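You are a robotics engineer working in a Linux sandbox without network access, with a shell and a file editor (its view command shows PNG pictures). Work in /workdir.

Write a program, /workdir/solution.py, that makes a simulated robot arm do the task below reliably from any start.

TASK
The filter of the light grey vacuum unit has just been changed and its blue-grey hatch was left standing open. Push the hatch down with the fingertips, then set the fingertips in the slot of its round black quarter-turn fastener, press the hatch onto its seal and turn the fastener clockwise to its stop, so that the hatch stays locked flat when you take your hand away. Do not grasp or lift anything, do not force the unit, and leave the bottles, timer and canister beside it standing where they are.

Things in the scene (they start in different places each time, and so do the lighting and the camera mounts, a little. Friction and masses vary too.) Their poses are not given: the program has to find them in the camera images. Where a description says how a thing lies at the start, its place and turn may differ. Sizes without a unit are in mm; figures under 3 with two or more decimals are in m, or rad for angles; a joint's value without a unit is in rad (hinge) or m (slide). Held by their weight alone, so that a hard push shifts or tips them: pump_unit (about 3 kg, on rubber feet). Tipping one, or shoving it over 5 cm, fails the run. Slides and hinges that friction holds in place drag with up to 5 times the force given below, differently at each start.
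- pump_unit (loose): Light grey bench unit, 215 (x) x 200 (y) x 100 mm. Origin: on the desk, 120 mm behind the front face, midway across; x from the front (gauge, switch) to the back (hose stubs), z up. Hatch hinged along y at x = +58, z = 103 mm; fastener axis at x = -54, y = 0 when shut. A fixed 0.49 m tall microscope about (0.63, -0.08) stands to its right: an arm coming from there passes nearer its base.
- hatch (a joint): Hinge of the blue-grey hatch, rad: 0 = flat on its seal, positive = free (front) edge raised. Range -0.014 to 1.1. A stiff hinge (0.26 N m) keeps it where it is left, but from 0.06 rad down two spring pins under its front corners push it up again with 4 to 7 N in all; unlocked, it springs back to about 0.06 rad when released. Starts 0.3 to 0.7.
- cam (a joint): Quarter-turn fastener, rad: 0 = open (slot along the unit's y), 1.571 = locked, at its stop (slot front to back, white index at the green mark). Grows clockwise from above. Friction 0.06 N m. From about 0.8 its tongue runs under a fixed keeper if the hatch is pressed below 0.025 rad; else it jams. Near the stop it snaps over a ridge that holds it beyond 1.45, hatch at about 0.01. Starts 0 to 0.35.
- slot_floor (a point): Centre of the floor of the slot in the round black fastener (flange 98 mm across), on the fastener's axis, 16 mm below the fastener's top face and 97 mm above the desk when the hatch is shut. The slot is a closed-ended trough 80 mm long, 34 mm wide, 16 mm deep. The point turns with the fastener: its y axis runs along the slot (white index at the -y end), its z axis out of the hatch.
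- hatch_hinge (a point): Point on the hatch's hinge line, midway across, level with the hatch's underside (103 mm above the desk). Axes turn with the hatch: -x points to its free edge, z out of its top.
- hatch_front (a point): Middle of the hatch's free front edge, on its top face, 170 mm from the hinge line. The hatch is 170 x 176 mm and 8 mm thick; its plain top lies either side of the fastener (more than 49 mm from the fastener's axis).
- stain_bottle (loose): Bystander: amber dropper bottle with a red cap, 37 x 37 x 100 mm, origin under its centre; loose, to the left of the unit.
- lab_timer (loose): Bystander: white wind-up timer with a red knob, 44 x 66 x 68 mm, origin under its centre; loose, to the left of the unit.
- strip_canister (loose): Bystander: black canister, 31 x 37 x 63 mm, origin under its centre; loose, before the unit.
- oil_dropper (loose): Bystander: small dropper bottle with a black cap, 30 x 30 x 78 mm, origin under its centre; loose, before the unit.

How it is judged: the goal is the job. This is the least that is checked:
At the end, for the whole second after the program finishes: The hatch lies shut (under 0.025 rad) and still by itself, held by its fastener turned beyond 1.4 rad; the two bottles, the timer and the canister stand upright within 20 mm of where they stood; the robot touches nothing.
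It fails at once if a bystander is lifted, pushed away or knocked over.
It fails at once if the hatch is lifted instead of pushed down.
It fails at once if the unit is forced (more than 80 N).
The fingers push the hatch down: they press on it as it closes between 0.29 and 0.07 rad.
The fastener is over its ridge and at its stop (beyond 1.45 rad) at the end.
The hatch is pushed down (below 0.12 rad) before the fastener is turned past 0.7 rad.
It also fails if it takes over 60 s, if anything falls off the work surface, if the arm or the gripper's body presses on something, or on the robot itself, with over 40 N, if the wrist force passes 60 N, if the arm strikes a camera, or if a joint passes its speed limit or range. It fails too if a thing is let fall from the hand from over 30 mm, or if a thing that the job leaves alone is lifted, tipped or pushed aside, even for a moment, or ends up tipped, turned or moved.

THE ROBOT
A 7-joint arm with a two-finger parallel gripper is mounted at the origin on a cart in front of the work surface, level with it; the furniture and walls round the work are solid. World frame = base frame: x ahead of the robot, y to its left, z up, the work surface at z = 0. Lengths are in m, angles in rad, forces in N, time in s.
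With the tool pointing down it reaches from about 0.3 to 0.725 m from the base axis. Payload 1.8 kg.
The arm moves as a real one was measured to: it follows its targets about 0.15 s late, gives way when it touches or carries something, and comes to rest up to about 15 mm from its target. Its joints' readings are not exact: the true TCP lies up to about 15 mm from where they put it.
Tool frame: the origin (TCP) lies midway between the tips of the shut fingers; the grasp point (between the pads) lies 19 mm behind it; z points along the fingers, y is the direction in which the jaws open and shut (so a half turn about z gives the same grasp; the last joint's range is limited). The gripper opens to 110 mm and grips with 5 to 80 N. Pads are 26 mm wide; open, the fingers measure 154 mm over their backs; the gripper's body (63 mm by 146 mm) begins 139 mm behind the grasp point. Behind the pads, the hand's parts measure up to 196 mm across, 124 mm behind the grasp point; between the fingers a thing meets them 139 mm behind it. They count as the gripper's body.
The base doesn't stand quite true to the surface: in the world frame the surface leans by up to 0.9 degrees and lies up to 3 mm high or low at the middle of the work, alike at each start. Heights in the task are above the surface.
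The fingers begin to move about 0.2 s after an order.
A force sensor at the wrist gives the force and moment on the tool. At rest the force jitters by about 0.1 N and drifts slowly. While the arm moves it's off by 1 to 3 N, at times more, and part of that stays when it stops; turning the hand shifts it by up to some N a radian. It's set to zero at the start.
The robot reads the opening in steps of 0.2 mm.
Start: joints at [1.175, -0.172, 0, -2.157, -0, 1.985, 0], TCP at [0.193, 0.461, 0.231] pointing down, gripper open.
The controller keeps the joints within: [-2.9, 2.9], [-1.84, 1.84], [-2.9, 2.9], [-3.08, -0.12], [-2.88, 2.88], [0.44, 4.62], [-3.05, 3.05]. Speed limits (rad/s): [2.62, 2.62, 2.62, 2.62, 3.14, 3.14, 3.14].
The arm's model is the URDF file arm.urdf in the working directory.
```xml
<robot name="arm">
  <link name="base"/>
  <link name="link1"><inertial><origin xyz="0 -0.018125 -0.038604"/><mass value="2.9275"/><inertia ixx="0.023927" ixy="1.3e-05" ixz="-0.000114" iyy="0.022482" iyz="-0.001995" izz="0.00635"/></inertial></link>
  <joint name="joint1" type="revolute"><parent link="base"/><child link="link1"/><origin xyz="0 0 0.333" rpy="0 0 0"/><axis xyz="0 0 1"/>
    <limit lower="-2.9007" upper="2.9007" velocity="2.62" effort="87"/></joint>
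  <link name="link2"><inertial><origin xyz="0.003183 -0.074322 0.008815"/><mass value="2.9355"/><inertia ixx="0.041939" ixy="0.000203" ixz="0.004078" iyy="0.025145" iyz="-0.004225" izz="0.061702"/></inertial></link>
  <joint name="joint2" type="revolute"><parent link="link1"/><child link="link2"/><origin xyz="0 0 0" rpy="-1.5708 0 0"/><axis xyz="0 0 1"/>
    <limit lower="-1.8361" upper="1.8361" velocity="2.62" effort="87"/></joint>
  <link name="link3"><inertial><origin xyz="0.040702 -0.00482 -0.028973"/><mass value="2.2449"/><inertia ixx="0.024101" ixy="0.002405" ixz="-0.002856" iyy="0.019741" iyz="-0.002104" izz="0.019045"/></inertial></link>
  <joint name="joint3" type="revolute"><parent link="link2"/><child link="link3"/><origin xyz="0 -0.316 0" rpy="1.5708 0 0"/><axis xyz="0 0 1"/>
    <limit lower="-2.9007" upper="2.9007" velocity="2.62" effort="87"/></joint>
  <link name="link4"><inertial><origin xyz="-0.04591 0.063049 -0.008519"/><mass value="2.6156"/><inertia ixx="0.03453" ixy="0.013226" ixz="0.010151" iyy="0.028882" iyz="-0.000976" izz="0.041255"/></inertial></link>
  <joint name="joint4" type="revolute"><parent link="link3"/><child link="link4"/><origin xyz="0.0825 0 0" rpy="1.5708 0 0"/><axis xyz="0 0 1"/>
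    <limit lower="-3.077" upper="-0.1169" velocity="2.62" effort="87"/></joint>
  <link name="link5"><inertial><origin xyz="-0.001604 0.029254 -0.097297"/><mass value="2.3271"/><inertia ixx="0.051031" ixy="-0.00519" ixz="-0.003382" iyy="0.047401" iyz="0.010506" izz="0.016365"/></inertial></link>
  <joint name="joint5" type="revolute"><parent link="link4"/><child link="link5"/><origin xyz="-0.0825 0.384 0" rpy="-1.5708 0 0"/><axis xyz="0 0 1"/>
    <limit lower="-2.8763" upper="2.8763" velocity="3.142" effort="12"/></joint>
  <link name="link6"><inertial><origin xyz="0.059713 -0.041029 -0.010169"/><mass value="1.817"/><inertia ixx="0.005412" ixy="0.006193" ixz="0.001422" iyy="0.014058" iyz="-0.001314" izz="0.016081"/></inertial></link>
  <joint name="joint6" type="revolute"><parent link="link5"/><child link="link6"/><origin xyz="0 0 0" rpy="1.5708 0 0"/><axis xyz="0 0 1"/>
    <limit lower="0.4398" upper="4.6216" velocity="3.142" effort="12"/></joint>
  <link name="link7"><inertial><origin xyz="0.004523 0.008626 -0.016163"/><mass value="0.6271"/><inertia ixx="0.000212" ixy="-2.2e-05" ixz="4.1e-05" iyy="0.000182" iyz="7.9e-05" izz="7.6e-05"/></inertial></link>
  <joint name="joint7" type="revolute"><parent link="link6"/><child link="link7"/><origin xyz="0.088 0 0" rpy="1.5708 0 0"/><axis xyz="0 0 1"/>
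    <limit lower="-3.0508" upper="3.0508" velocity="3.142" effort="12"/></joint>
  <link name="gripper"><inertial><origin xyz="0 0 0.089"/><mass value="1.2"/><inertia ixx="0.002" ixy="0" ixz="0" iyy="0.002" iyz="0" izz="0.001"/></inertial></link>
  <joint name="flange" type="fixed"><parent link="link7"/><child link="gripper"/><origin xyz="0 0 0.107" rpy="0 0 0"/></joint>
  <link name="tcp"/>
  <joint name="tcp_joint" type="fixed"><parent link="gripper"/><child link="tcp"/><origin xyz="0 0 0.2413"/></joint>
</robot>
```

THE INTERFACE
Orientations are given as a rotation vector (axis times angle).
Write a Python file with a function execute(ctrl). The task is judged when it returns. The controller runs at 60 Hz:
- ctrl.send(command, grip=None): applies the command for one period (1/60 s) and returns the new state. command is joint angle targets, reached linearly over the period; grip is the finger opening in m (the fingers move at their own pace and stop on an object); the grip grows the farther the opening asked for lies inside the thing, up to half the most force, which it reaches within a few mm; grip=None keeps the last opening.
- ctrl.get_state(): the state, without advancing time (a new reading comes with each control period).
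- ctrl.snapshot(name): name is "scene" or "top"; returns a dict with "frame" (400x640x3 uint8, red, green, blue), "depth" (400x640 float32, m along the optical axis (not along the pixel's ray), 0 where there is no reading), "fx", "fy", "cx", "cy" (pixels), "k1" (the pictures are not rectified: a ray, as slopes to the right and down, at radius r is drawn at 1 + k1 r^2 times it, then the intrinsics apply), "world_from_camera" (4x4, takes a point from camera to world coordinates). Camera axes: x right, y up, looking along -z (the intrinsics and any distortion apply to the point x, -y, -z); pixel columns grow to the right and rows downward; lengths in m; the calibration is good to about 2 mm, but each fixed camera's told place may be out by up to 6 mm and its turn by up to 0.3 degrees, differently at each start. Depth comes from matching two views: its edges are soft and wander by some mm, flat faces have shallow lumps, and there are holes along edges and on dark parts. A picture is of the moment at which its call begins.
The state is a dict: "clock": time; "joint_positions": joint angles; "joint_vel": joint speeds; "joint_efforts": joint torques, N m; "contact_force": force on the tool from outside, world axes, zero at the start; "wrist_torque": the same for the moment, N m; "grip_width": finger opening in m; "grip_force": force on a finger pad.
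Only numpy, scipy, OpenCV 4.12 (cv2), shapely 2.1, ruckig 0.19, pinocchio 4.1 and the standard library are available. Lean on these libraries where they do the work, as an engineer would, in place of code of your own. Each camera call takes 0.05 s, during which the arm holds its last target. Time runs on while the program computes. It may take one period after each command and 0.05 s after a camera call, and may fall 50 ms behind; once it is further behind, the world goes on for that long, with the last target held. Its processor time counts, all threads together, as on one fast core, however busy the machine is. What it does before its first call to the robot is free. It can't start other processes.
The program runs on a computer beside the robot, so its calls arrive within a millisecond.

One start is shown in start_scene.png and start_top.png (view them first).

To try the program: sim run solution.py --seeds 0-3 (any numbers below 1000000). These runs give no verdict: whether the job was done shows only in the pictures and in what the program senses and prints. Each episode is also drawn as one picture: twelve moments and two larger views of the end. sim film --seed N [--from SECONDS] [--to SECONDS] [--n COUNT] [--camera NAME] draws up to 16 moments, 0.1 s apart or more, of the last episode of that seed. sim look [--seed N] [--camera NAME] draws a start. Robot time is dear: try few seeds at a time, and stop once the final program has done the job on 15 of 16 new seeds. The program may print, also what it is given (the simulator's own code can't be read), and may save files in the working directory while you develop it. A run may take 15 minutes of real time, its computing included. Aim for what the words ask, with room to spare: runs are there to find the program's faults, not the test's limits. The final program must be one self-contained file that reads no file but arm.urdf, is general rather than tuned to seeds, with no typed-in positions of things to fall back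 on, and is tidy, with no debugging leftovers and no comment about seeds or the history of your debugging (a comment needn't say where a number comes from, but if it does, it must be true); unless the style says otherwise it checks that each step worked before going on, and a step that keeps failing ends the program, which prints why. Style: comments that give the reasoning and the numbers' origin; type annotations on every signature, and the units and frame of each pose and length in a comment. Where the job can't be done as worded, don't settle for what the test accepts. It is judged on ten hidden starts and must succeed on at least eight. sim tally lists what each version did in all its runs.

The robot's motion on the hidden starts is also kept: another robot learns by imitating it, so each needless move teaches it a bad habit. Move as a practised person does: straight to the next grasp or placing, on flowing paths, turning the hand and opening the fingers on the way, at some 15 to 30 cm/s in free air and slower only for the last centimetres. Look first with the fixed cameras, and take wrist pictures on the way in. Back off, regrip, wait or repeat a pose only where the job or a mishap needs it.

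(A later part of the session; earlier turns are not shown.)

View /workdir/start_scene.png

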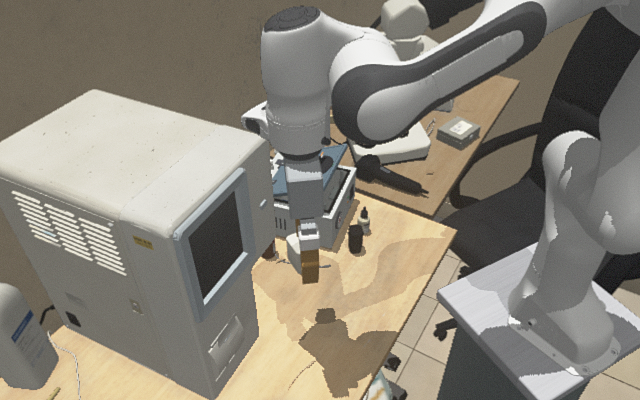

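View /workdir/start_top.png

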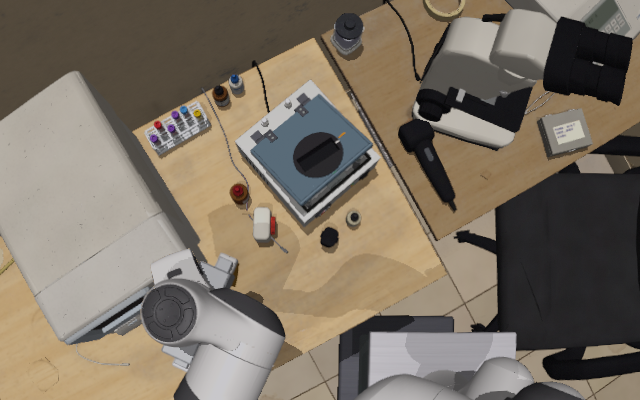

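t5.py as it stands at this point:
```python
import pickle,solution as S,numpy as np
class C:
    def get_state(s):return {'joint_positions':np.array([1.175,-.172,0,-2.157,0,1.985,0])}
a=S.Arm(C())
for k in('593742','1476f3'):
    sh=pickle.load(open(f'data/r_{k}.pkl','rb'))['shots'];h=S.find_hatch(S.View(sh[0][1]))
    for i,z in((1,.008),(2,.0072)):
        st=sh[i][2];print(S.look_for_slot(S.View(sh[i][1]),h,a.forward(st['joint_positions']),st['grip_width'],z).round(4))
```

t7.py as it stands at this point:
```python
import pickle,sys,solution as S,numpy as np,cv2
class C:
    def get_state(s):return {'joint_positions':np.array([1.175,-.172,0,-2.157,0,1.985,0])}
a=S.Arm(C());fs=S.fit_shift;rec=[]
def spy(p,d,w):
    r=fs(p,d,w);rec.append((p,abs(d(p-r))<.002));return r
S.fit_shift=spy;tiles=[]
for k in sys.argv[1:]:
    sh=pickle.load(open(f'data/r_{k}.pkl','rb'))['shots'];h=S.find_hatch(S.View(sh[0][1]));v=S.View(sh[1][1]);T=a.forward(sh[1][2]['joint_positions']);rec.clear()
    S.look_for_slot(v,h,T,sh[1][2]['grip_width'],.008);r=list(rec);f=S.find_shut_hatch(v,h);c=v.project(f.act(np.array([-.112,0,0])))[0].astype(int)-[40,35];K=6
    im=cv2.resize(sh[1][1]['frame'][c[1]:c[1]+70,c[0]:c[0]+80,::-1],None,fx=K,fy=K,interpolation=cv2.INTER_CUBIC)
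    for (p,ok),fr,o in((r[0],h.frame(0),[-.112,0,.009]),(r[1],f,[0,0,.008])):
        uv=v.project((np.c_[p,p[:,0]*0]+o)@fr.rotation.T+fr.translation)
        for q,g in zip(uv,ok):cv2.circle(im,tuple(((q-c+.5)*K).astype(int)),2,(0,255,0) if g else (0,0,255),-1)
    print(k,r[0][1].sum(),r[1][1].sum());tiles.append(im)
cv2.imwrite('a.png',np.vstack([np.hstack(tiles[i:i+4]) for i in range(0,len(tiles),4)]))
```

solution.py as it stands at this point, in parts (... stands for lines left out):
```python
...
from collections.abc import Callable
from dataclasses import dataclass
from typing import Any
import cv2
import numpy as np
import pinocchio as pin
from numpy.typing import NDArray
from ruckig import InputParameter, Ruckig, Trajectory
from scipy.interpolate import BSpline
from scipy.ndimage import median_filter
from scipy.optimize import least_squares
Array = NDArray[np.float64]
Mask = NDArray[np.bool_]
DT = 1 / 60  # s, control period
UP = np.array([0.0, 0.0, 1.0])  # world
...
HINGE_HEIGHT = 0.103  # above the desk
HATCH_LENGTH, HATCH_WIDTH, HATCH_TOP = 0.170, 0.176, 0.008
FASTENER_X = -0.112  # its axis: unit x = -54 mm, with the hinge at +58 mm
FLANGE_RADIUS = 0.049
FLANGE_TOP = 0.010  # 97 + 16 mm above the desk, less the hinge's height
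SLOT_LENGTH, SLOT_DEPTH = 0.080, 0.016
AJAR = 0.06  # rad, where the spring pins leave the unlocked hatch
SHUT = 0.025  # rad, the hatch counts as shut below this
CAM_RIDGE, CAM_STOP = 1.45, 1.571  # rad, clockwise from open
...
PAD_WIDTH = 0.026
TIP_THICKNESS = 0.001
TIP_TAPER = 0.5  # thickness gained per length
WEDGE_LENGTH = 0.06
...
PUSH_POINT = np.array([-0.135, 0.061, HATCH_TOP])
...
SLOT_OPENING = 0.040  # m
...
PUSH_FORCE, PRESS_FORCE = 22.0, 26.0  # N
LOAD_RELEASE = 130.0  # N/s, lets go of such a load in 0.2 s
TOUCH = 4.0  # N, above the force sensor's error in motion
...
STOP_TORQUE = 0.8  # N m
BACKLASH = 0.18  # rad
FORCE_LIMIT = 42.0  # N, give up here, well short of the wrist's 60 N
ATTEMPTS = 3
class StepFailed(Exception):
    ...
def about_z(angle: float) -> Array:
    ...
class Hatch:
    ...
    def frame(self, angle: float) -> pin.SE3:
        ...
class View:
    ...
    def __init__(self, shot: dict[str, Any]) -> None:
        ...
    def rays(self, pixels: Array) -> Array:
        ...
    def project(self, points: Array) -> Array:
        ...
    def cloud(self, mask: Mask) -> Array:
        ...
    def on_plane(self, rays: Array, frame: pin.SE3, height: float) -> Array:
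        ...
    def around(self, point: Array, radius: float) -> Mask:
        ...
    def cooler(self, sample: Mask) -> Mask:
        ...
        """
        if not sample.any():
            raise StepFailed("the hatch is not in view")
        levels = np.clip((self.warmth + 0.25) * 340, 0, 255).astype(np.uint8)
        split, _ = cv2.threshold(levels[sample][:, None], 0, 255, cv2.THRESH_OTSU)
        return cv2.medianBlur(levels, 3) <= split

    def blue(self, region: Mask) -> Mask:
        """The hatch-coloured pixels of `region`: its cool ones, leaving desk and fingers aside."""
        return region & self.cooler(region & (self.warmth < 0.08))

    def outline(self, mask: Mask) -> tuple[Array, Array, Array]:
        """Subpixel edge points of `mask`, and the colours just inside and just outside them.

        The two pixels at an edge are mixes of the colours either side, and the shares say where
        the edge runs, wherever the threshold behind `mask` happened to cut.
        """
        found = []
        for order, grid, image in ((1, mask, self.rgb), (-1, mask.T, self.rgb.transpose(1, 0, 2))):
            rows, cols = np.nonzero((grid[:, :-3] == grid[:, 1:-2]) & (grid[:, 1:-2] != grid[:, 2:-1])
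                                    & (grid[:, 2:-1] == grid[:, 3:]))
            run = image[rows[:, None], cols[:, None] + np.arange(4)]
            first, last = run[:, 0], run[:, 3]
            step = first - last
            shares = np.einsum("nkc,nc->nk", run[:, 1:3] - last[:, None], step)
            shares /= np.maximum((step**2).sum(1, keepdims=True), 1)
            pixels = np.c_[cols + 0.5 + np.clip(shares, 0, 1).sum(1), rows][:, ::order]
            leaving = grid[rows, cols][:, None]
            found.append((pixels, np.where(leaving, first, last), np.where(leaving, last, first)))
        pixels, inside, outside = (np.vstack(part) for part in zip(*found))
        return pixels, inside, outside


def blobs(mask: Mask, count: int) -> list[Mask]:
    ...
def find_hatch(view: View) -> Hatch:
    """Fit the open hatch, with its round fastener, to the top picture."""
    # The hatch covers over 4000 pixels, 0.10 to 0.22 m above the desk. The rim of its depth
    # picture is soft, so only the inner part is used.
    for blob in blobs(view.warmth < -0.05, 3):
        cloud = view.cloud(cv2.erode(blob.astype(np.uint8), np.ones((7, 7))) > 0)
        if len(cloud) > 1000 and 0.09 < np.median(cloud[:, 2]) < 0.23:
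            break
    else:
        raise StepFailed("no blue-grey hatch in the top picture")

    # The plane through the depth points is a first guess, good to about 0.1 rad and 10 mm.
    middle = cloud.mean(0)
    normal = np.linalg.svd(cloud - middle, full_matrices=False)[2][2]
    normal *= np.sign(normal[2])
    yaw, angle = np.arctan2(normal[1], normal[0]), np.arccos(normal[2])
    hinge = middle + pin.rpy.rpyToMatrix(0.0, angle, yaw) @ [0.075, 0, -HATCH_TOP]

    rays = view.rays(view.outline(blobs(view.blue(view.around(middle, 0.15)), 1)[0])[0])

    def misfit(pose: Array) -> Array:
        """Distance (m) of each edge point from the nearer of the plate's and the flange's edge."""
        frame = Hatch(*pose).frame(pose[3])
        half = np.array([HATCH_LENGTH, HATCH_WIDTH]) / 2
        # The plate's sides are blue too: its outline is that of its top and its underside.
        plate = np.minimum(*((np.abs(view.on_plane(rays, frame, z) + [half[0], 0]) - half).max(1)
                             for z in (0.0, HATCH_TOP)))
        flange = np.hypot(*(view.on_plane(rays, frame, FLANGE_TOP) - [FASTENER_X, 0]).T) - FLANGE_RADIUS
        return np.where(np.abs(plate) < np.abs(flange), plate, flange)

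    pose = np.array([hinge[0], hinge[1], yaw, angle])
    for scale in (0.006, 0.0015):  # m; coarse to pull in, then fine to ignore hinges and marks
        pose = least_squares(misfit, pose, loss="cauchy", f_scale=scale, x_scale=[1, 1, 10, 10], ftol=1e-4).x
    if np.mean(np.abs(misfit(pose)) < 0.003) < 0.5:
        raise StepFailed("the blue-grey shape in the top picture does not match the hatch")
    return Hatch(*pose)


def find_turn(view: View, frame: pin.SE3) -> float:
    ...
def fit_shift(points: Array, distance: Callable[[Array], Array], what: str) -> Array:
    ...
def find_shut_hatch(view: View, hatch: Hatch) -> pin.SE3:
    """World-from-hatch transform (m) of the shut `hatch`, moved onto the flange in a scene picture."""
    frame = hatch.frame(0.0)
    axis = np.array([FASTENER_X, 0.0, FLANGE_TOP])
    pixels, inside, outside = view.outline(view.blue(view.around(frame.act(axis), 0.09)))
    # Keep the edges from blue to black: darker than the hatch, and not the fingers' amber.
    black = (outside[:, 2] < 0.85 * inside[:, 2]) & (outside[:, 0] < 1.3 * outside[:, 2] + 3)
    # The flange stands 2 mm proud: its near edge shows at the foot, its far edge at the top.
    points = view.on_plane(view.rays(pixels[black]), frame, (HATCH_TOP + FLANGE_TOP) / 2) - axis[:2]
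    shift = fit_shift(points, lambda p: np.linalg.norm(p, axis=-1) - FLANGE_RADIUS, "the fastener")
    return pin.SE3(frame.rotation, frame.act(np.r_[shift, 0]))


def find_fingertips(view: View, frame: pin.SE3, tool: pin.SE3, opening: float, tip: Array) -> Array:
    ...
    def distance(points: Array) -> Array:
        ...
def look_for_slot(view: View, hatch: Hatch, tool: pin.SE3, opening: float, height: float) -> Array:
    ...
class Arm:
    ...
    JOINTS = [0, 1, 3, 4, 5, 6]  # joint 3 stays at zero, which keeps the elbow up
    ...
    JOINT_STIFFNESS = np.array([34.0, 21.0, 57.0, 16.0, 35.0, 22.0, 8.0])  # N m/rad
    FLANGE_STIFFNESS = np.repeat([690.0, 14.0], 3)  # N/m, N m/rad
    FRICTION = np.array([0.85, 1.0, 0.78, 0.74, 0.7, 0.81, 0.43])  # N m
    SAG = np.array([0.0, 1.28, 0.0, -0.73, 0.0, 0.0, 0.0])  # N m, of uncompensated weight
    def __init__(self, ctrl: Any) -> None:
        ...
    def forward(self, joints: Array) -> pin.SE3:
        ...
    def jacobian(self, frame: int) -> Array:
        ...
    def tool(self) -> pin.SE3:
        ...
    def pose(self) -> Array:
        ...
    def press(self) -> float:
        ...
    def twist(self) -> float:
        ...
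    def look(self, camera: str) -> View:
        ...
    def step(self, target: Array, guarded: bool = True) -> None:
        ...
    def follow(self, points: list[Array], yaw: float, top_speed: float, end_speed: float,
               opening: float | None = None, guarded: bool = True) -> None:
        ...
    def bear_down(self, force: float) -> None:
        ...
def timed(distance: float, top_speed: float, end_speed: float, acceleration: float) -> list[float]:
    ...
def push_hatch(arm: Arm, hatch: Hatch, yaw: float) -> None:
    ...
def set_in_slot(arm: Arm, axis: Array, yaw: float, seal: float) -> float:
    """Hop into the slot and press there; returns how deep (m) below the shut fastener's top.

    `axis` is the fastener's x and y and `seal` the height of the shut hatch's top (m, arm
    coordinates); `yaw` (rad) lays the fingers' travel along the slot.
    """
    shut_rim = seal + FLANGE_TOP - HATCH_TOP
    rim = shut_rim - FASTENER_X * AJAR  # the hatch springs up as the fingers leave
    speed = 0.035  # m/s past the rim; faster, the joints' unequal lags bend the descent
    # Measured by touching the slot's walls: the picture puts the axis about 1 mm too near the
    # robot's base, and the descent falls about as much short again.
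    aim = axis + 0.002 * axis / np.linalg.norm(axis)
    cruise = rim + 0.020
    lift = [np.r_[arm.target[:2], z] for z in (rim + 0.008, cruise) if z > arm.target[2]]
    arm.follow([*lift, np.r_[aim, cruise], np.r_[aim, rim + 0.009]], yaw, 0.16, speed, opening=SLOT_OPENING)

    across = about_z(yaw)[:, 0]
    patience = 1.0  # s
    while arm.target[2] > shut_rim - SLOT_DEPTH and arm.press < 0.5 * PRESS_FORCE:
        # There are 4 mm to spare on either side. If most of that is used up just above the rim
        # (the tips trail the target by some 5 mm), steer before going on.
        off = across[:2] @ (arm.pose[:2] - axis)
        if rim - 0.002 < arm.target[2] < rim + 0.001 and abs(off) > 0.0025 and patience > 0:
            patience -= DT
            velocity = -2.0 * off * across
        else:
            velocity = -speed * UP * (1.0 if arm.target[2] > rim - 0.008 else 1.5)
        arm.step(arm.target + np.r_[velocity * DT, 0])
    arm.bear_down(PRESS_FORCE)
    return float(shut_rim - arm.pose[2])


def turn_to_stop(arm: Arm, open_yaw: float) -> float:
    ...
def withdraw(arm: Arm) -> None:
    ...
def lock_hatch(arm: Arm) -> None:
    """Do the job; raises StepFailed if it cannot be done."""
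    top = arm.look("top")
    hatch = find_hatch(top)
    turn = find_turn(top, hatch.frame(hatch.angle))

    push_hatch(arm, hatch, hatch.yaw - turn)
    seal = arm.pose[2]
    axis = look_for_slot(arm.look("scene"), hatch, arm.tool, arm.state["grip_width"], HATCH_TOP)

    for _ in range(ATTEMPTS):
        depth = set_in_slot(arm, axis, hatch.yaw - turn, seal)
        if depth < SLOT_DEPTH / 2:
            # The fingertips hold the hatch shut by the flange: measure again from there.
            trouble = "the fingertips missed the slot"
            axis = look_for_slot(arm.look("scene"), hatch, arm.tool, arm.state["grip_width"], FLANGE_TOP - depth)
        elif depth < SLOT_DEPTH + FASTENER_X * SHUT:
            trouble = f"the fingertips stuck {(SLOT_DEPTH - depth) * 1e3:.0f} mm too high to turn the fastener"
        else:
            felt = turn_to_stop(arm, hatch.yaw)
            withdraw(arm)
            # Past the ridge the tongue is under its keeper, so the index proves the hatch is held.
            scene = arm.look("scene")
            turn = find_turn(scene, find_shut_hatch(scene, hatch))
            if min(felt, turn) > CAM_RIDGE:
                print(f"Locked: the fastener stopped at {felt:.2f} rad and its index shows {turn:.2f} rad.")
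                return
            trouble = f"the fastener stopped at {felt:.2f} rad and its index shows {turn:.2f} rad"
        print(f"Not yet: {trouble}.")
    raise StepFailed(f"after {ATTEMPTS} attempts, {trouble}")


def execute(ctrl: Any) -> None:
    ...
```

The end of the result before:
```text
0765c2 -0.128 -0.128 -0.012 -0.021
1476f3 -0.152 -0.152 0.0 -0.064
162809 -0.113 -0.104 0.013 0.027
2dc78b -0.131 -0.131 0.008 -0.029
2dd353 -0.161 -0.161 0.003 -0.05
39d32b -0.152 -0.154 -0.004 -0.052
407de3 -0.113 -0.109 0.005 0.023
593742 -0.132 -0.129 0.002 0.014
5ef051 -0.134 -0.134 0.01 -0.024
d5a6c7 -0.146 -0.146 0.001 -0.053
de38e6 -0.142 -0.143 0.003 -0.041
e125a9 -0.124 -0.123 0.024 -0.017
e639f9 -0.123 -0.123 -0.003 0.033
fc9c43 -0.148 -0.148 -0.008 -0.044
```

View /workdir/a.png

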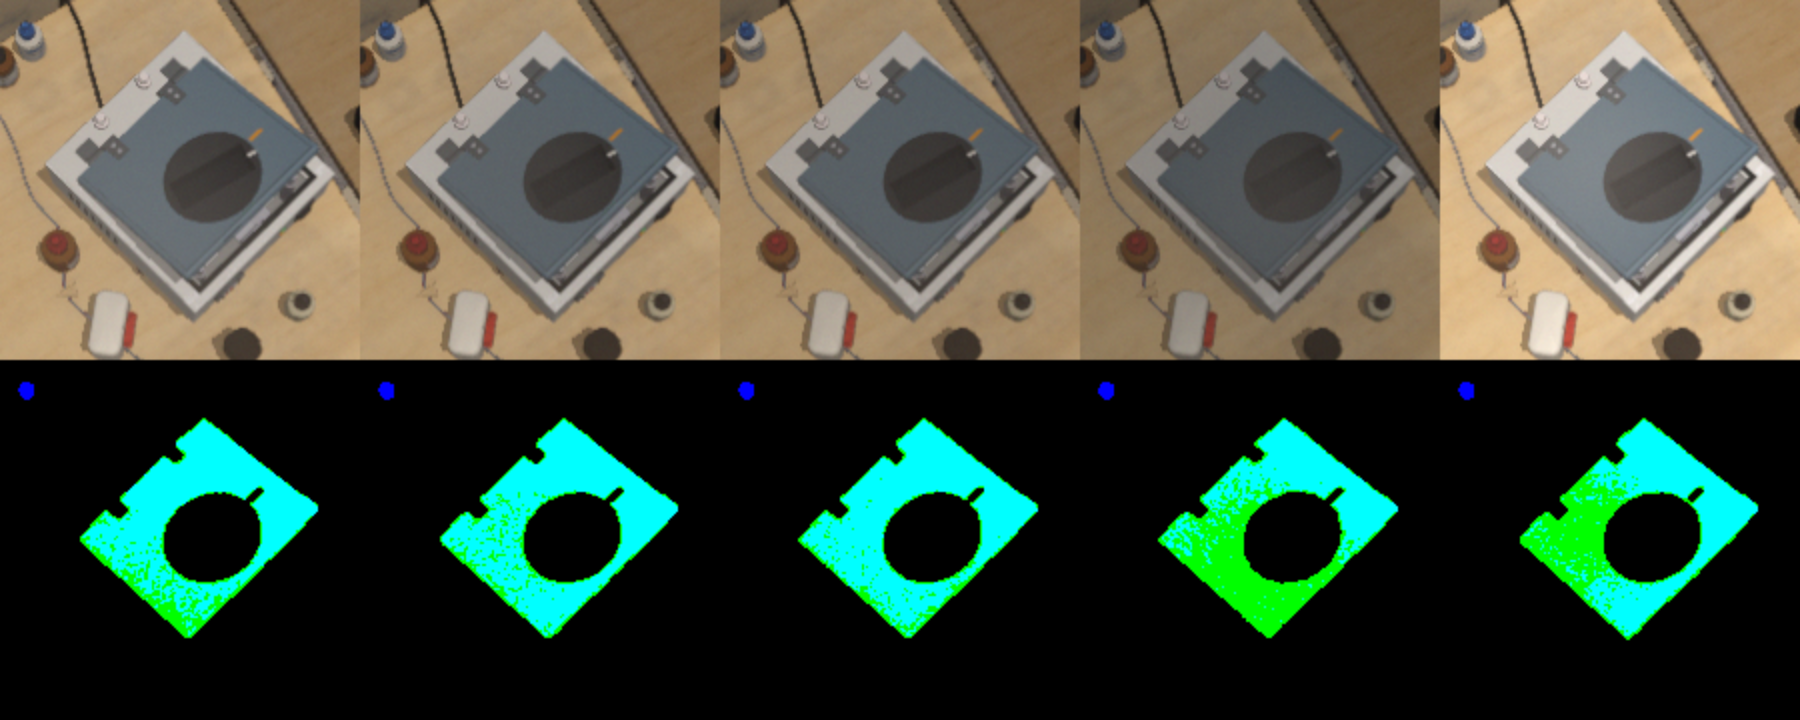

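```bash
cd /workdir; python - <<'E'
s=open('solution.py').read()
def rep(a,b):
    global s
    assert s.count(a)==1,a
    s=s.replace(a,b)
i=s.index('    # The hatch covers over 4000');j=s.index('    middle = cloud.mean(0)')
s=s[:i]+'''    # The hatch is the large blue patch (over 4000 pixels) 0.10 to 0.22 m above the desk.
    for blob in blobs(view.warmth < -0.05, 3):
        cloud = view.cloud(blob)
        if len(cloud) > 500 and 0.09 < np.median(cloud[:, 2]) < 0.23:
            break
    else:
        raise StepFailed("no blue-grey hatch in the top picture")
    # Cut it out again at this picture's own split between blue and grey, desk aside.
    region = view.around(cloud.mean(0), 0.17)
    plate_mask = blobs(region & view.cooler(region & (view.warmth < 0.08)), 1)[0]

    # The plane through its inner depth points (the depth's edges are soft) is a first guess,
    # good to about 0.1 rad and 10 mm.
    cloud = view.cloud(cv2.erode(plate_mask.astype(np.uint8), np.ones((7, 7))) > 0)
    if len(cloud) < 300:
        raise StepFailed("too little of the hatch has a depth in the top picture")
'''+s[j:]
rep('view.outline(blobs(view.blue(view.around(middle, 0.15)), 1)[0])[0]','view.outline(plate_mask)[0]')
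i=s.index('    def blue(self');j=s.index('    def outline(self')
s=s[:i]+s[j:]
rep('''    pixels, inside, outside = view.outline(view.blue(view.around(frame.act(axis), 0.09)))
    # Keep the edges from blue to black: darker than the hatch, and not the fingers' amber.
    black = (outside[:, 2] < 0.85 * inside[:, 2]) & (outside[:, 0] < 1.3 * outside[:, 2] + 3)
''','''    region = view.around(frame.act(axis), 0.09)
    # The hand's shadow and haze shift the hatch's warmth from place to place, so cut at several
    # levels. Keep the edges from blue to black: darker than the hatch, and not the fingers' amber.
    edges = []
    for level in (-0.07, -0.04, -0.01):
        pixels, inside, outside = view.outline(region & (view.warmth < level))
        edges.append(pixels[(outside[:, 2] < 0.9 * inside[:, 2] - 6) & (outside[:, 0] < 1.3 * outside[:, 2] + 3)])
    rays = view.rays(np.unique(np.vstack(edges), axis=0))
''')
rep('view.on_plane(view.rays(pixels[black]), frame,','view.on_plane(rays, frame,')
rep('''    axis = look_for_slot(arm.look("scene"), hatch, arm.tool, arm.state["grip_width"], HATCH_TOP)
''','''    try:
        axis = look_for_slot(arm.look("scene"), hatch, arm.tool, arm.state["grip_width"], HATCH_TOP)
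    except StepFailed as failure:
        # The top camera alone is good enough to land on the flange, and to measure from there.
        print(f"Aiming by the top camera alone: {failure}.")
        axis = hatch.frame(0.0).act(np.array([FASTENER_X, 0.0, FLANGE_TOP]))[:2]
''')
open('solution.py','w').write(s)
E
OMP_NUM_THREADS=1 python stress.py | cut -c1-230; python t5.py;python t7.py 2dd353 de38e6 2dc78b 39d32b 407de3 d5a6c7 5ef051 593742
```

```text
0765c2 truth-est [1.  0.1] | fails [0, 0, 0] slot90 [0.6 0.3] max [1.  0.4] top [0.22 0.39 0.   0.   0.  ] lock 1.55
1476f3 old-est   [ 0.6 -5.2] | fails [0, 0, 0] slot90 [0.5 0.4] max [0.7 0.5] top [0.34 0.22 0.   0.   0.01] lock 1.60
162809 old-est   [-0.4  0.7] | fails [0, 0, 0] slot90 [0.4 0.5] max [0.5 0.8] top [0.31 0.31 0.   0.   0.  ] lock 1.58
2dc78b truth-est [-0.5 -1.5] | fails [0, 0, 0] slot90 [0.8 0.9] max [0.9 1. ] top [0.25 0.44 0.   0.   0.  ] lock 1.56
2dd353 | fails [0, 0, 0] slot90 [0.5 1.5] max [0.8 4.4] top [0.24 0.27 0.   0.   0.01] lock 9.00
39d32b truth-est [1.1 1.1] | fails [0, 0, 0] slot90 [0.3 0.2] max [0.6 0.4] top [0.23 0.18 0.   0.   0.  ] lock 1.56
407de3 old-est   [-1.1  1. ] | fails [0, 0, 0] slot90 [0.6 0.3] max [0.7 0.4] top [0.13 0.18 0.   0.   0.  ] lock 1.58
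593742 old-est   [ 1.5 -4.6] | fails [0, 0, 0] slot90 [0.2 0.3] max [0.2 0.3] top [0.15 0.14 0.   0.   0.01] lock 1.57
5ef051 old-est   [-0.2  0.5] | fails [0, 0, 0] slot90 [0.6 0.3] max [0.9 0.5] top [0.17 0.27 0.   0.   0.  ] lock 1.59
d5a6c7 old-est   [-0.4  0.6] | fails [0, 0, 0] slot90 [0.3 0.5] max [0.4 0.6] top [0.24 0.46 0.   0.   0.01] lock 1.54
de38e6 truth-est [ 0.2 -0.8] | fails [0, 0, 0] slot90 [0.5 0.5] max [0.9 0.8] top [0.28 0.26 0.   0.   0.01] lock 1.55
e125a9 truth-est [ 1.8 -1.1] | fails [0, 0, 0] slot90 [0.5 0.3] max [0.7 0.4] top [0.29 0.15 0.   0.   0.  ] lock 1.57
e639f9 old-est   [0.6 0.5] | fails [0, 0, 0] slot90 [0.9 0.2] max [1.  0.3] top [0.24 0.13 0.   0.   0.  ] lock 1.58
fc9c43 truth-est [-0.3 -0.2] | fails [0, 0, 0] slot90 [0.2 0.5] max [0.4 0.6] top [0.2  0.12 0.   0.   0.  ] lock 1.56
[0.5192 0.2611]
[0.5209 0.2591]
[0.3636 0.3064]
[0.366  0.3051]
2dd353 87 60
de38e6 101 58
2dc78b 83 54
39d32b 170 41
407de3 69 64
d5a6c7 131 56
5ef051 124 55
593742 146 54
```

```bash
cd /workdir; python - <<'E'
s=open('solution.py').read()
a='''the picture puts the axis about 1 mm too near the
    # robot's base, and the descent falls about as much short again.'''
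assert a in s
s=s.replace(a,'''the picture puts the axis about 0.5 mm too near the
    # robot's base, and the descent falls another 1.5 mm short.''')
open('solution.py','w').write(s)
E
cat solution.py; awk 'length>115{print FILENAME": "FNR}' solution.py
```

```text
"""Shut the vacuum unit's hatch and lock its quarter-turn fastener.

1. The top camera gives the pose of the hatch and the turn of the fastener.
2. The shut fingertips push the hatch down onto its seal, beside the fastener.
3. One scene picture, taken at that moment, shows fingertips and fastener on the same plane.
   Their offset in it is free of the camera's and the arm's absolute errors (up to some 15 mm
   each), which the slot, 8 mm wider than the fingers, would not forgive.
4. The fingers hop into the slot, press, turn clockwise to the stop and leave.
5. A last scene picture checks that the hatch stayed down and the index is at its mark.

Units are m, rad, N and s. Frames:
  world  the robot's base frame. "Arm coordinates" are world coordinates as the joint readings
         give them, "camera coordinates" those that one camera's calibration gives.
  hatch  origin on the hinge line, midway across; -x to the free edge, z out of the top.
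The tool always points down; its yaw is the heading of its x axis, anticlockwise from world x.
"""

from collections.abc import Callable
from dataclasses import dataclass
from typing import Any

import cv2
import numpy as np
import pinocchio as pin
from numpy.typing import NDArray
from ruckig import InputParameter, Ruckig, Trajectory
from scipy.interpolate import BSpline
from scipy.ndimage import median_filter
from scipy.optimize import least_squares

Array = NDArray[np.float64]
Mask = NDArray[np.bool_]

DT = 1 / 60  # s, control period
UP = np.array([0.0, 0.0, 1.0])  # world

# The unit, from the task's description (m, hatch frame, unless marked).
HINGE_HEIGHT = 0.103  # above the desk
HATCH_LENGTH, HATCH_WIDTH, HATCH_TOP = 0.170, 0.176, 0.008
FASTENER_X = -0.112  # its axis: unit x = -54 mm, with the hinge at +58 mm
FLANGE_RADIUS = 0.049
FLANGE_TOP = 0.010  # 97 + 16 mm above the desk, less the hinge's height
SLOT_LENGTH, SLOT_DEPTH = 0.080, 0.016
AJAR = 0.06  # rad, where the spring pins leave the unlocked hatch
SHUT = 0.025  # rad, the hatch counts as shut below this
CAM_RIDGE, CAM_STOP = 1.45, 1.571  # rad, clockwise from open

# A fingertip is a wedge (m, tool frame). The pad's width is given; the rest was fitted to
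# the fingers' outline in scene pictures.
PAD_WIDTH = 0.026
TIP_THICKNESS = 0.001
TIP_TAPER = 0.5  # thickness gained per length
WEDGE_LENGTH = 0.06

# Where to push (m, hatch frame): far from the hinge for leverage, and on the left, where the
# scene camera sees the fingertips. It is nearer the flange (y = 43 mm here) than the edge
# (88 mm), since touching the flange does no harm and slipping off the edge does.
PUSH_POINT = np.array([-0.135, 0.061, HATCH_TOP])
# With the wedges' 9 mm each at the rim, this opening leaves 11 mm to either end of the slot.
SLOT_OPENING = 0.040  # m

# Shutting the hatch takes at most 5 x 0.26 N m (hinge) + 7 N x 0.16 m (pins) = 2.4 N m: 18 N at
# the push point and 22 N at the fastener. 4 N more cover the force sensor's error.
PUSH_FORCE, PRESS_FORCE = 22.0, 26.0  # N
LOAD_RELEASE = 130.0  # N/s, lets go of such a load in 0.2 s
TOUCH = 4.0  # N, above the force sensor's error in motion
# Measured: turning takes up to 0.3 N m, and the pressed fingertips slip on the slot's floor at
# up to 0.5 N m, until they bear on its walls 0.18 rad later.
STOP_TORQUE = 0.8  # N m
BACKLASH = 0.18  # rad
FORCE_LIMIT = 42.0  # N, give up here, well short of the wrist's 60 N
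ATTEMPTS = 3


class StepFailed(Exception):
    """A step did not work; the message says why."""


def about_z(angle: float) -> Array:
    """Rotation matrix for `angle` (rad) about z."""
    return pin.rpy.rpyToMatrix(0.0, 0.0, angle)


# --------------------------------------------------------------------------------- seeing


@dataclass(frozen=True)
class Hatch:
    """Pose of the hatch, in camera coordinates."""

    x: float  # m, middle of the hinge line
    y: float  # m
    yaw: float  # rad, heading of the unit's x axis
    angle: float  # rad, opening of the hinge

    def frame(self, angle: float) -> pin.SE3:
        """World-from-hatch transform (m) with the hinge at `angle` (rad)."""
        return pin.SE3(pin.rpy.rpyToMatrix(0.0, angle, self.yaw),
                       np.array([self.x, self.y, HINGE_HEIGHT]))


class View:
    """One camera picture and its geometry. Pixels are (column, row)."""

    def __init__(self, shot: dict[str, Any]) -> None:
        self.rgb = shot["frame"].astype(np.float32)
        self.depth = shot["depth"]  # m, along the optical axis
        self.eye = shot["world_from_camera"][:3, 3]  # m, world
        self.axes = shot["world_from_camera"][:3, :3] * [1, -1, -1]  # right, down, ahead
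        self.matrix = np.array([[shot["fx"], 0, shot["cx"]], [0, shot["fy"], shot["cy"]], [0, 0, 1]])
        self.distortion = np.array([shot["k1"], 0.0, 0.0, 0.0])
        # Red against blue, a ratio that shadows hardly change. Measured: hatch -0.05 to -0.15,
        # grey and black parts about 0, desk up to 0.2, amber fingers 0.45, or 0.15 in haze.
        red, _, blue = cv2.split(cv2.GaussianBlur(self.rgb, (3, 3), 0.6))
        self.warmth = (red - blue) / (red + blue + 10)

    def rays(self, pixels: Array) -> Array:
        """World directions through `pixels`, scaled to unit depth."""
        if not len(pixels):
            return np.empty((0, 3))
        slopes = cv2.undistortPoints(pixels.astype(float).reshape(-1, 1, 2), self.matrix, self.distortion)
        return np.c_[slopes[:, 0], np.ones(len(pixels))] @ self.axes.T

    def project(self, points: Array) -> Array:
        """Pixels of `points` (m, world)."""
        local = (np.reshape(points, (-1, 3)) - self.eye) @ self.axes
        return cv2.projectPoints(local, np.zeros(3), np.zeros(3), self.matrix, self.distortion)[0][:, 0]

    def cloud(self, mask: Mask) -> Array:
        """Points (m, world) of the pixels in `mask` that have a depth."""
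        rows, cols = np.nonzero(mask & (self.depth > 0))
        return self.eye + self.rays(np.c_[cols, rows]) * self.depth[rows, cols, None]

    def on_plane(self, rays: Array, frame: pin.SE3, height: float) -> Array:
        """x and y (m, in `frame`) at which `rays` meet that frame's plane z = `height` (m)."""
        eye, local = frame.actInv(self.eye), rays @ frame.rotation
        return eye[:2] + local[:, :2] * (height - eye[2]) / local[:, 2:]

    def around(self, point: Array, radius: float) -> Mask:
        """The pixels that a ball of `radius` (m) at `point` (m, world) covers."""
        size = radius * self.matrix[0, 0] / ((point - self.eye) @ self.axes[:, 2])
        centre = self.project(point)[0].round().astype(int).tolist()
        return cv2.circle(np.zeros(self.depth.shape, np.uint8), centre, int(size), 1, -1) > 0

    def cooler(self, sample: Mask) -> Mask:
        """The pixels on the cool side of the split of `sample`'s warmth into two classes.

        Otsu's split follows the tint and haze of each picture, which a fixed level would not.
        """
        if not sample.any():
            raise StepFailed("the hatch is not in view")
        levels = np.clip((self.warmth + 0.25) * 340, 0, 255).astype(np.uint8)
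        split, _ = cv2.threshold(levels[sample][:, None], 0, 255, cv2.THRESH_OTSU)
        return cv2.medianBlur(levels, 3) <= split

    def outline(self, mask: Mask) -> tuple[Array, Array, Array]:
        """Subpixel edge points of `mask`, and the colours just inside and just outside them.

        The two pixels at an edge are mixes of the colours either side, and the shares say where
        the edge runs, wherever the threshold behind `mask` happened to cut.
        """
        found = []
        for order, grid, image in ((1, mask, self.rgb), (-1, mask.T, self.rgb.transpose(1, 0, 2))):
            rows, cols = np.nonzero((grid[:, :-3] == grid[:, 1:-2]) & (grid[:, 1:-2] != grid[:, 2:-1])
                                    & (grid[:, 2:-1] == grid[:, 3:]))
            run = image[rows[:, None], cols[:, None] + np.arange(4)]
            first, last = run[:, 0], run[:, 3]
            step = first - last
            shares = np.einsum("nkc,nc->nk", run[:, 1:3] - last[:, None], step)
            shares /= np.maximum((step**2).sum(1, keepdims=True), 1)
            pixels = np.c_[cols + 0.5 + np.clip(shares, 0, 1).sum(1), rows][:, ::order]
            leaving = grid[rows, cols][:, None]
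            found.append((pixels, np.where(leaving, first, last), np.where(leaving, last, first)))
        pixels, inside, outside = (np.vstack(part) for part in zip(*found))
        return pixels, inside, outside


def blobs(mask: Mask, count: int) -> list[Mask]:
    """The `count` largest connected parts of `mask`, largest first."""
    _, labels, stats, _ = cv2.connectedComponentsWithStats(mask.astype(np.uint8))
    return [labels == 1 + i for i in np.argsort(-stats[1:, cv2.CC_STAT_AREA])[:count]]


def find_hatch(view: View) -> Hatch:
    """Fit the open hatch, with its round fastener, to the top picture."""
    # The hatch is the large blue patch (over 4000 pixels) 0.10 to 0.22 m above the desk.
    for blob in blobs(view.warmth < -0.05, 3):
        cloud = view.cloud(blob)
        if len(cloud) > 500 and 0.09 < np.median(cloud[:, 2]) < 0.23:
            break
    else:
        raise StepFailed("no blue-grey hatch in the top picture")
    # Cut it out again at this picture's own split between blue and grey, desk aside.
    region = view.around(cloud.mean(0), 0.17)
    plate_mask = blobs(region & view.cooler(region & (view.warmth < 0.08)), 1)[0]

    # The plane through its inner depth points (the depth's edges are soft) is a first guess,
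    # good to about 0.1 rad and 10 mm.
    cloud = view.cloud(cv2.erode(plate_mask.astype(np.uint8), np.ones((7, 7))) > 0)
    if len(cloud) < 300:
        raise StepFailed("too little of the hatch has a depth in the top picture")
    middle = cloud.mean(0)
    normal = np.linalg.svd(cloud - middle, full_matrices=False)[2][2]
    normal *= np.sign(normal[2])
    yaw, angle = np.arctan2(normal[1], normal[0]), np.arccos(normal[2])
    hinge = middle + pin.rpy.rpyToMatrix(0.0, angle, yaw) @ [0.075, 0, -HATCH_TOP]

    rays = view.rays(view.outline(plate_mask)[0])

    def misfit(pose: Array) -> Array:
        """Distance (m) of each edge point from the nearer of the plate's and the flange's edge."""
        frame = Hatch(*pose).frame(pose[3])
        half = np.array([HATCH_LENGTH, HATCH_WIDTH]) / 2
        # The plate's sides are blue too: its outline is that of its top and its underside.
        plate = np.minimum(*((np.abs(view.on_plane(rays, frame, z) + [half[0], 0]) - half).max(1)
                             for z in (0.0, HATCH_TOP)))
        flange = np.hypot(*(view.on_plane(rays, frame, FLANGE_TOP) - [FASTENER_X, 0]).T) - FLANGE_RADIUS
        return np.where(np.abs(plate) < np.abs(flange), plate, flange)

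    pose = np.array([hinge[0], hinge[1], yaw, angle])
    for scale in (0.006, 0.0015):  # m; coarse to pull in, then fine to ignore hinges and marks
        pose = least_squares(misfit, pose, loss="cauchy", f_scale=scale, x_scale=[1, 1, 10, 10], ftol=1e-4).x
    if np.mean(np.abs(misfit(pose)) < 0.003) < 0.5:
        raise StepFailed("the blue-grey shape in the top picture does not match the hatch")
    return Hatch(*pose)


def find_turn(view: View, frame: pin.SE3) -> float:
    """The fastener's turn (rad), from its white index; `frame` is world-from-hatch."""
    turns = np.arange(-0.4, CAM_STOP + 0.4, 0.01)
    radii = np.linspace(SLOT_LENGTH / 2 + 0.001, FLANGE_RADIUS - 0.003, 4)  # between slot and rim
    local = np.stack([FASTENER_X - np.outer(np.sin(turns), radii), -np.outer(np.cos(turns), radii),
                      np.full((len(turns), len(radii)), FLANGE_TOP)], axis=-1)
    pixels = view.project(local @ frame.rotation.T + frame.translation).astype(np.float32)
    whiteness = cv2.remap(view.rgb, pixels.reshape(len(turns), -1, 2), None, cv2.INTER_LINEAR).min(2).mean(1)
    # The index is a narrow peak; a running median over 0.5 rad takes out shadows and glare.
    whiteness -= median_filter(whiteness, 51)
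    if whiteness.max() < 12:  # grey levels; the pixel noise is about 3
        raise StepFailed("the fastener's white index is not in view")
    near = np.abs(turns - turns[whiteness.argmax()]) < 0.15
    return float(np.average(turns, weights=near * np.maximum(whiteness - whiteness.max() / 2, 0)))


def fit_shift(points: Array, distance: Callable[[Array], Array], what: str) -> Array:
    """The shift (m) of a plane shape that best lays its edge on `points` (m, same plane).

    `distance` gives the signed distance (m) of points from the unshifted edge. A grid search over
    the 40 mm that camera and arm can be out keeps the fit from settling on a wrong edge.
    """
    steps = np.arange(-0.040, 0.041, 0.003)
    grid = np.stack(np.meshgrid(steps, steps), axis=-1).reshape(-1, 2)
    support = np.exp(-(distance(points - grid[:, None]) / 0.003) ** 2).sum(1)
    fit = least_squares(lambda shift: distance(points - shift), grid[support.argmax()],
                        loss="cauchy", f_scale=0.001, x_scale=0.001)
    if np.sum(np.abs(fit.fun) < 0.002) < 20:  # edge points; a usual picture gives 40 or more
        raise StepFailed(f"too little of {what} shows in the scene picture")
    return fit.x


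def find_shut_hatch(view: View, hatch: Hatch) -> pin.SE3:
    """World-from-hatch transform (m) of the shut `hatch`, moved onto the flange in a scene picture."""
    frame = hatch.frame(0.0)
    axis = np.array([FASTENER_X, 0.0, FLANGE_TOP])
    region = view.around(frame.act(axis), 0.09)
    # The hand's shadow and haze shift the hatch's warmth from place to place, so cut at several
    # levels. Keep the edges from blue to black: darker than the hatch, and not the fingers' amber.
    edges = []
    for level in (-0.07, -0.04, -0.01):
        pixels, inside, outside = view.outline(region & (view.warmth < level))
        edges.append(pixels[(outside[:, 2] < 0.9 * inside[:, 2] - 6) & (outside[:, 0] < 1.3 * outside[:, 2] + 3)])
    rays = view.rays(np.unique(np.vstack(edges), axis=0))
    # The flange stands 2 mm proud: its near edge shows at the foot, its far edge at the top.
    points = view.on_plane(rays, frame, (HATCH_TOP + FLANGE_TOP) / 2) - axis[:2]
    shift = fit_shift(points, lambda p: np.linalg.norm(p, axis=-1) - FLANGE_RADIUS, "the fastener")
    return pin.SE3(frame.rotation, frame.act(np.r_[shift, 0]))


def find_fingertips(view: View, frame: pin.SE3, tool: pin.SE3, opening: float, tip: Array) -> Array:
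    """x and y (m, hatch frame) of the TCP, expected at `tip` (m, hatch frame), whose z is sure.

    `frame` is world-from-hatch, `tool` the tool's pose in arm coordinates and `opening` (m) that
    of the fingers.
    """
    height, centre = tip[2], frame.act(tip)
    # Use only edges near the tips, where the fingers are plain wedges, and against the hatch,
    # since the desk's colour is too like theirs.
    inset = 0.005  # m, within the plate's edges
    plate = [frame.act(np.array([x, y * (HATCH_WIDTH / 2 - inset), HATCH_TOP]))
< truncated lines 289-311 >
...the fingertips")


def look_for_slot(view: View, hatch: Hatch, tool: pin.SE3, opening: float, height: float) -> Array:
    """The fastener's axis (x, y in m, arm coordinates), while the fingertips hold the hatch shut.

    `tool` is the tool's pose (arm coordinates), `opening` (m) that of the fingers and `height`
    (m, hatch frame) that of their tips.
    """
    frame = find_shut_hatch(view, hatch)
    expected = np.r_[hatch.frame(0.0).actInv(tool.translation)[:2], height]
    offset = [FASTENER_X, 0] - find_fingertips(view, frame, tool, opening, expected)
    return tool.translation[:2] + frame.rotation[:2, :2] @ offset


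# --------------------------------------------------------------------------------- moving


class Arm:
    """Cartesian control of the downward tool. A pose is [x, y, z, yaw] (m, rad), arm coordinates.

    The arm is a soft spring about its targets, and its joints' friction leaves it some 5 mm off,
    more than the slot allows. With 0.15 s of lag, feedback on that error hunts; so the torques
    for friction, sag and pressing are fed forward, as offsets to the joint targets.
    """

    JOINTS = [0, 1, 3, 4, 5, 6]  # joint 3 stays at zero, which keeps the elbow up
    # Fitted to logs of free moves of this arm (joint 5 never moves, so its figures are guesses).
    JOINT_STIFFNESS = np.array([34.0, 21.0, 57.0, 16.0, 35.0, 22.0, 8.0])  # N m/rad
    FLANGE_STIFFNESS = np.repeat([690.0, 14.0], 3)  # N/m, N m/rad
    FRICTION = np.array([0.85, 1.0, 0.78, 0.74, 0.7, 0.81, 0.43])  # N m
    SAG = np.array([0.0, 1.28, 0.0, -0.73, 0.0, 0.0, 0.0])  # N m, of uncompensated weight

    def __init__(self, ctrl: Any) -> None:
        self.model = pin.buildModelFromUrdf("arm.urdf")
        self.data = self.model.createData()
        self.tcp, self.flange = self.model.getFrameId("tcp"), self.model.getFrameId("gripper")
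        self.ctrl = ctrl
        self.state = ctrl.get_state()
        self.target = self.pose
        self.joints = np.array(self.state["joint_positions"])  # rad, those of the target
        self.heading = np.zeros(7)  # -1 to 1, the way each joint was last asked to move
        self.load = 0.0  # N, downward force fed forward
        self.opening: float | None = None  # m, asked of the fingers

    def forward(self, joints: Array) -> pin.SE3:
        """World-from-tool transform (m) at `joints` (rad)."""
        pin.framesForwardKinematics(self.model, self.data, joints)
        return self.data.oMf[self.tcp].copy()

    def jacobian(self, frame: int) -> Array:
        """Jacobian of the URDF's `frame` at the target, in world axes."""
        return pin.computeFrameJacobian(self.model, self.data, self.joints, frame, pin.LOCAL_WORLD_ALIGNED)

    @property
    def tool(self) -> pin.SE3:
        """World-from-tool transform (m) by the joint readings."""
        return self.forward(np.asarray(self.state["joint_positions"]))

    @property
    def pose(self) -> Array:
        """The pose by the joint readings."""
        tool = self.tool
        return np.r_[tool.translation, np.arctan2(tool.rotation[1, 0], tool.rotation[0, 0])]

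    @property
    def press(self) -> float:
        """Force (N) with which the tool presses down."""
        return float(self.state["contact_force"][2])

    @property
    def twist(self) -> float:
        """Moment (N m) with which the tool twists clockwise."""
        return float(self.state["wrist_torque"][2])

    def look(self, camera: str) -> View:
        """Take a picture."""
        return View(self.ctrl.snapshot(camera))

    def step(self, target: Array, guarded: bool = True) -> None:
        """Command the pose `target` for one period; if `guarded`, give up on too great a force."""
        self.target = np.array(target)
        before = self.joints.copy()
        rotation = about_z(target[3]) @ np.diag([1.0, -1.0, -1.0])
        for _ in range(2):  # Newton steps; the last target is within a few mm
            tool = self.forward(self.joints)
            miss = np.r_[target[:3] - tool.translation, pin.log3(rotation @ tool.rotation.T)]
            self.joints[self.JOINTS] += np.linalg.solve(self.jacobian(self.tcp)[:, self.JOINTS], miss)

        # The friction term changes sign over 4 mrad of travel, so that it never jumps, and is
        # kept to 90 %, so that it does not drive a joint by itself.
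        self.heading = np.clip(self.heading + (self.joints - before) / 0.002, -1, 1)
        torque = 0.9 * self.FRICTION * self.heading - self.SAG - self.load * self.jacobian(self.tcp)[2]
        flange = self.jacobian(self.flange)
        stiffness = np.diag(self.JOINT_STIFFNESS) + flange.T * self.FLANGE_STIFFNESS @ flange
        self.state = self.ctrl.send(self.joints + np.linalg.solve(stiffness, torque), self.opening)

        force = np.linalg.norm(self.state["contact_force"])
        if guarded and force > FORCE_LIMIT:
            raise StepFailed(f"the hand met {force:.0f} N")

    def follow(self, points: list[Array], yaw: float, top_speed: float, end_speed: float,
               opening: float | None = None, guarded: bool = True) -> None:
        """Glide from the target past `points` to the last of them (m, arm coordinates).

        The path is the B-spline of the points, run at up to `top_speed` and left at `end_speed`
        (m/s). Any load is eased off as it starts. On the way the hand turns to `yaw` (rad) and,
        once the fingers are off the surface, they move to `opening` (m).
        """
        controls = np.array([self.target[:3], *points])
        degree = min(3, len(points))
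        knots = np.r_[[0] * degree, np.linspace(0, 1, len(controls) - degree + 1), [1] * degree]
        path = BSpline(knots, controls, degree)(np.linspace(0, 1, 300))
        lengths = np.r_[0, np.cumsum(np.linalg.norm(np.diff(path, axis=0), axis=1))]
        first_yaw = self.target[3]
        for travelled in timed(lengths[-1], top_speed, end_speed, 0.6):
            self.load = max(self.load - LOAD_RELEASE * DT, 0.0)
            if opening is not None and self.press < TOUCH:
                self.opening = opening
            share = travelled / lengths[-1]
            position = [np.interp(travelled, lengths, axis) for axis in path.T]
            self.step(np.r_[position, first_yaw + (yaw - first_yaw) * share**2 * (3 - 2 * share)], guarded)

    def bear_down(self, force: float) -> None:
        """Stay at the target and raise the load until the tool rests, pressing with `force` (N)."""
        for _ in range(int(3 / DT)):
            sinking = abs(self.jacobian(self.tcp)[2] @ self.state["joint_vel"])  # m/s
            if self.press > force - 2 and sinking < 0.004:  # the last 2 N are still in the lag
                return
            # A time constant of 0.25 s, safely over the lag. Twice the force sends the tool some
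            # 20 mm further than expected; with nothing there by then, there is nothing to press.
            self.load = min(self.load + 4.0 * (force - self.press) * DT, 2 * force)
            self.step(self.target)
        raise StepFailed("the fingertips found nothing to press on")


def timed(distance: float, top_speed: float, end_speed: float, acceleration: float) -> list[float]:
    """Positions, one per period, of a jerk-limited move from rest over `distance` (m or rad)."""
    move, trajectory = InputParameter(1), Trajectory(1)
    move.current_position, move.target_position = [0.0], [distance]
    move.target_velocity, move.max_velocity = [end_speed], [top_speed]
    move.max_acceleration, move.max_jerk = [acceleration], [6 * acceleration]
    Ruckig(1).calculate(move, trajectory)
    return [trajectory.at_time(t)[0][0] for t in np.arange(trajectory.duration, 0, -DT)[::-1]]


# -------------------------------------------------------------------------------- the job


def push_hatch(arm: Arm, hatch: Hatch, yaw: float) -> None:
    """Reach over the hatch and swing it onto its seal, with the hand at `yaw` (rad)."""
    speed = 0.08  # m/s along the arc
    # Join the push point's arc 0.2 rad (27 mm) above the hatch, which covers the errors of
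    # camera and arm, and on its tangent, so that the reach flows into the push.
    angle = hatch.angle + 0.2
    frame = hatch.frame(angle)
    entry = frame.act(PUSH_POINT)
    # The hand starts close beside a tall instrument, which a plain swing about the base would
    # hit. So the path sets off between that swing and the line to the base, and rising, to
    # clear the hatch's raised edge.
    start = arm.target[:3]
    inward = -np.r_[start[:2], 0] / np.linalg.norm(start[:2])
    swing = np.cross(inward, UP) * np.sign(np.cross(inward, UP) @ (entry - start))
    arm.follow([start + 0.11 * inward + 0.05 * swing + 0.04 * UP, entry + 0.07 * frame.rotation[:, 2], entry],
               yaw, 0.28, speed, opening=0.0)

    # Follow the arc, so that the fingertips need not slide; ease off as the force grows.
    while angle > 0 and arm.press < PUSH_FORCE - 4:
        angle += min(speed, 0.005 * (PUSH_FORCE - arm.press)) * DT / PUSH_POINT[0]
        arm.step(np.r_[hatch.frame(angle).act(PUSH_POINT), yaw])
    arm.bear_down(PUSH_FORCE)
    gap = arm.pose[2] - (HINGE_HEIGHT + HATCH_TOP)
    if abs(gap) > 0.018:  # m: 15 mm for the joint readings and 3 mm for the desk's height
        raise StepFailed(f"the push ended {gap * 1e3:+.0f} mm from the shut hatch's height")


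def set_in_slot(arm: Arm, axis: Array, yaw: float, seal: float) -> float:
    """Hop into the slot and press there; returns how deep (m) below the shut fastener's top.

    `axis` is the fastener's x and y and `seal` the height of the shut hatch's top (m, arm
    coordinates); `yaw` (rad) lays the fingers' travel along the slot.
    """
    shut_rim = seal + FLANGE_TOP - HATCH_TOP
    rim = shut_rim - FASTENER_X * AJAR  # the hatch springs up as the fingers leave
    speed = 0.035  # m/s past the rim; faster, the joints' unequal lags bend the descent
    # Measured by touching the slot's walls: the picture puts the axis about 0.5 mm too near the
    # robot's base, and the descent falls another 1.5 mm short.
    aim = axis + 0.002 * axis / np.linalg.norm(axis)
    cruise = rim + 0.020
    lift = [np.r_[arm.target[:2], z] for z in (rim + 0.008, cruise) if z > arm.target[2]]
    arm.follow([*lift, np.r_[aim, cruise], np.r_[aim, rim + 0.009]], yaw, 0.16, speed, opening=SLOT_OPENING)

    across = about_z(yaw)[:, 0]
    patience = 1.0  # s
    while arm.target[2] > shut_rim - SLOT_DEPTH and arm.press < 0.5 * PRESS_FORCE:
        # There are 4 mm to spare on either side. If most of that is used up just above the rim
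        # (the tips trail the target by some 5 mm), steer before going on.
        off = across[:2] @ (arm.pose[:2] - axis)
        if rim - 0.002 < arm.target[2] < rim + 0.001 and abs(off) > 0.0025 and patience > 0:
            patience -= DT
            velocity = -2.0 * off * across
        else:
            velocity = -speed * UP * (1.0 if arm.target[2] > rim - 0.008 else 1.5)
        arm.step(arm.target + np.r_[velocity * DT, 0])
    arm.bear_down(PRESS_FORCE)
    return float(shut_rim - arm.pose[2])


def turn_to_stop(arm: Arm, open_yaw: float) -> float:
    """Keep pressing and turn clockwise until stopped; returns the least turn (rad) that proves.

    `open_yaw` (rad) is the hand's yaw for the fully open fastener.
    """
    creep = 0.25  # rad/s; through the lag this adds only about 0.4 N m at the stop
    first_yaw, rest = arm.target[3], arm.twist
    # Turn the target briskly to where the fingers will bear on the slot's walls, then creep;
    # the hand trails it far enough to arrive at the creeping speed.
    brisk = timed(max(first_yaw - open_yaw + CAM_STOP + BACKLASH, 0.05), 1.4, creep, 4.0)
    for turn in np.r_[brisk, brisk[-1] + np.arange(creep * DT, 0.3, creep * DT)]:
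        if arm.twist - rest > STOP_TORQUE:
            break
        arm.step(np.r_[arm.target[:3], first_yaw - turn])
    else:
        raise StepFailed("the fastener turned without meeting its stop")
    stopped_yaw = arm.pose[3]

    # Ease off twist and load together, or the fingers would drag on the walls as they leave.
    # The twist is only unwound: pressed fingertips turning back would take the fastener along.
    ticks = max(int(arm.load / LOAD_RELEASE / DT), 6)
    for yaw, load in np.linspace([arm.target[3], arm.load], [stopped_yaw + 0.04, 0.0], ticks):
        arm.load = load
        arm.step(np.r_[arm.target[:3], yaw])
    return float(open_yaw - stopped_yaw - BACKLASH)


def withdraw(arm: Arm) -> None:
    """Rise 80 mm, clear of the hatch and of the scene camera's view of the fastener."""
    arm.follow([arm.target[:3] + 0.08 * UP], arm.target[3], 0.2, 0.0, guarded=False)


def lock_hatch(arm: Arm) -> None:
    """Do the job; raises StepFailed if it cannot be done."""
    top = arm.look("top")
    hatch = find_hatch(top)
    turn = find_turn(top, hatch.frame(hatch.angle))

    push_hatch(arm, hatch, hatch.yaw - turn)
    seal = arm.pose[2]
    try:
        axis = look_for_slot(arm.look("scene"), hatch, arm.tool, arm.state["grip_width"], HATCH_TOP)
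    except StepFailed as failure:
        # The top camera alone is good enough to land on the flange, and to measure from there.
        print(f"Aiming by the top camera alone: {failure}.")
        axis = hatch.frame(0.0).act(np.array([FASTENER_X, 0.0, FLANGE_TOP]))[:2]

    for _ in range(ATTEMPTS):
        depth = set_in_slot(arm, axis, hatch.yaw - turn, seal)
        if depth < SLOT_DEPTH / 2:
            # The fingertips hold the hatch shut by the flange: measure again from there.
            trouble = "the fingertips missed the slot"
            axis = look_for_slot(arm.look("scene"), hatch, arm.tool, arm.state["grip_width"], FLANGE_TOP - depth)
        elif depth < SLOT_DEPTH + FASTENER_X * SHUT:
            trouble = f"the fingertips stuck {(SLOT_DEPTH - depth) * 1e3:.0f} mm too high to turn the fastener"
        else:
            felt = turn_to_stop(arm, hatch.yaw)
            withdraw(arm)
            # Past the ridge the tongue is under its keeper, so the index proves the hatch is held.
            scene = arm.look("scene")
            turn = find_turn(scene, find_shut_hatch(scene, hatch))
            if min(felt, turn) > CAM_RIDGE:
                print(f"Locked: the fastener stopped at {felt:.2f} rad and its index shows {turn:.2f} rad.")
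                return
            trouble = f"the fastener stopped at {felt:.2f} rad and its index shows {turn:.2f} rad"
        print(f"Not yet: {trouble}.")
    raise StepFailed(f"after {ATTEMPTS} attempts, {trouble}")


def execute(ctrl: Any) -> None:
    """Entry point: lock the hatch, or let go of it and say why not."""
    arm = Arm(ctrl)
    try:
        lock_hatch(arm)
    except StepFailed as failure:
        print(f"Stopped: {failure}.")
        if arm.load > 0 or np.linalg.norm(arm.state["contact_force"]) > TOUCH:
            withdraw(arm)
solution.py: 290
```

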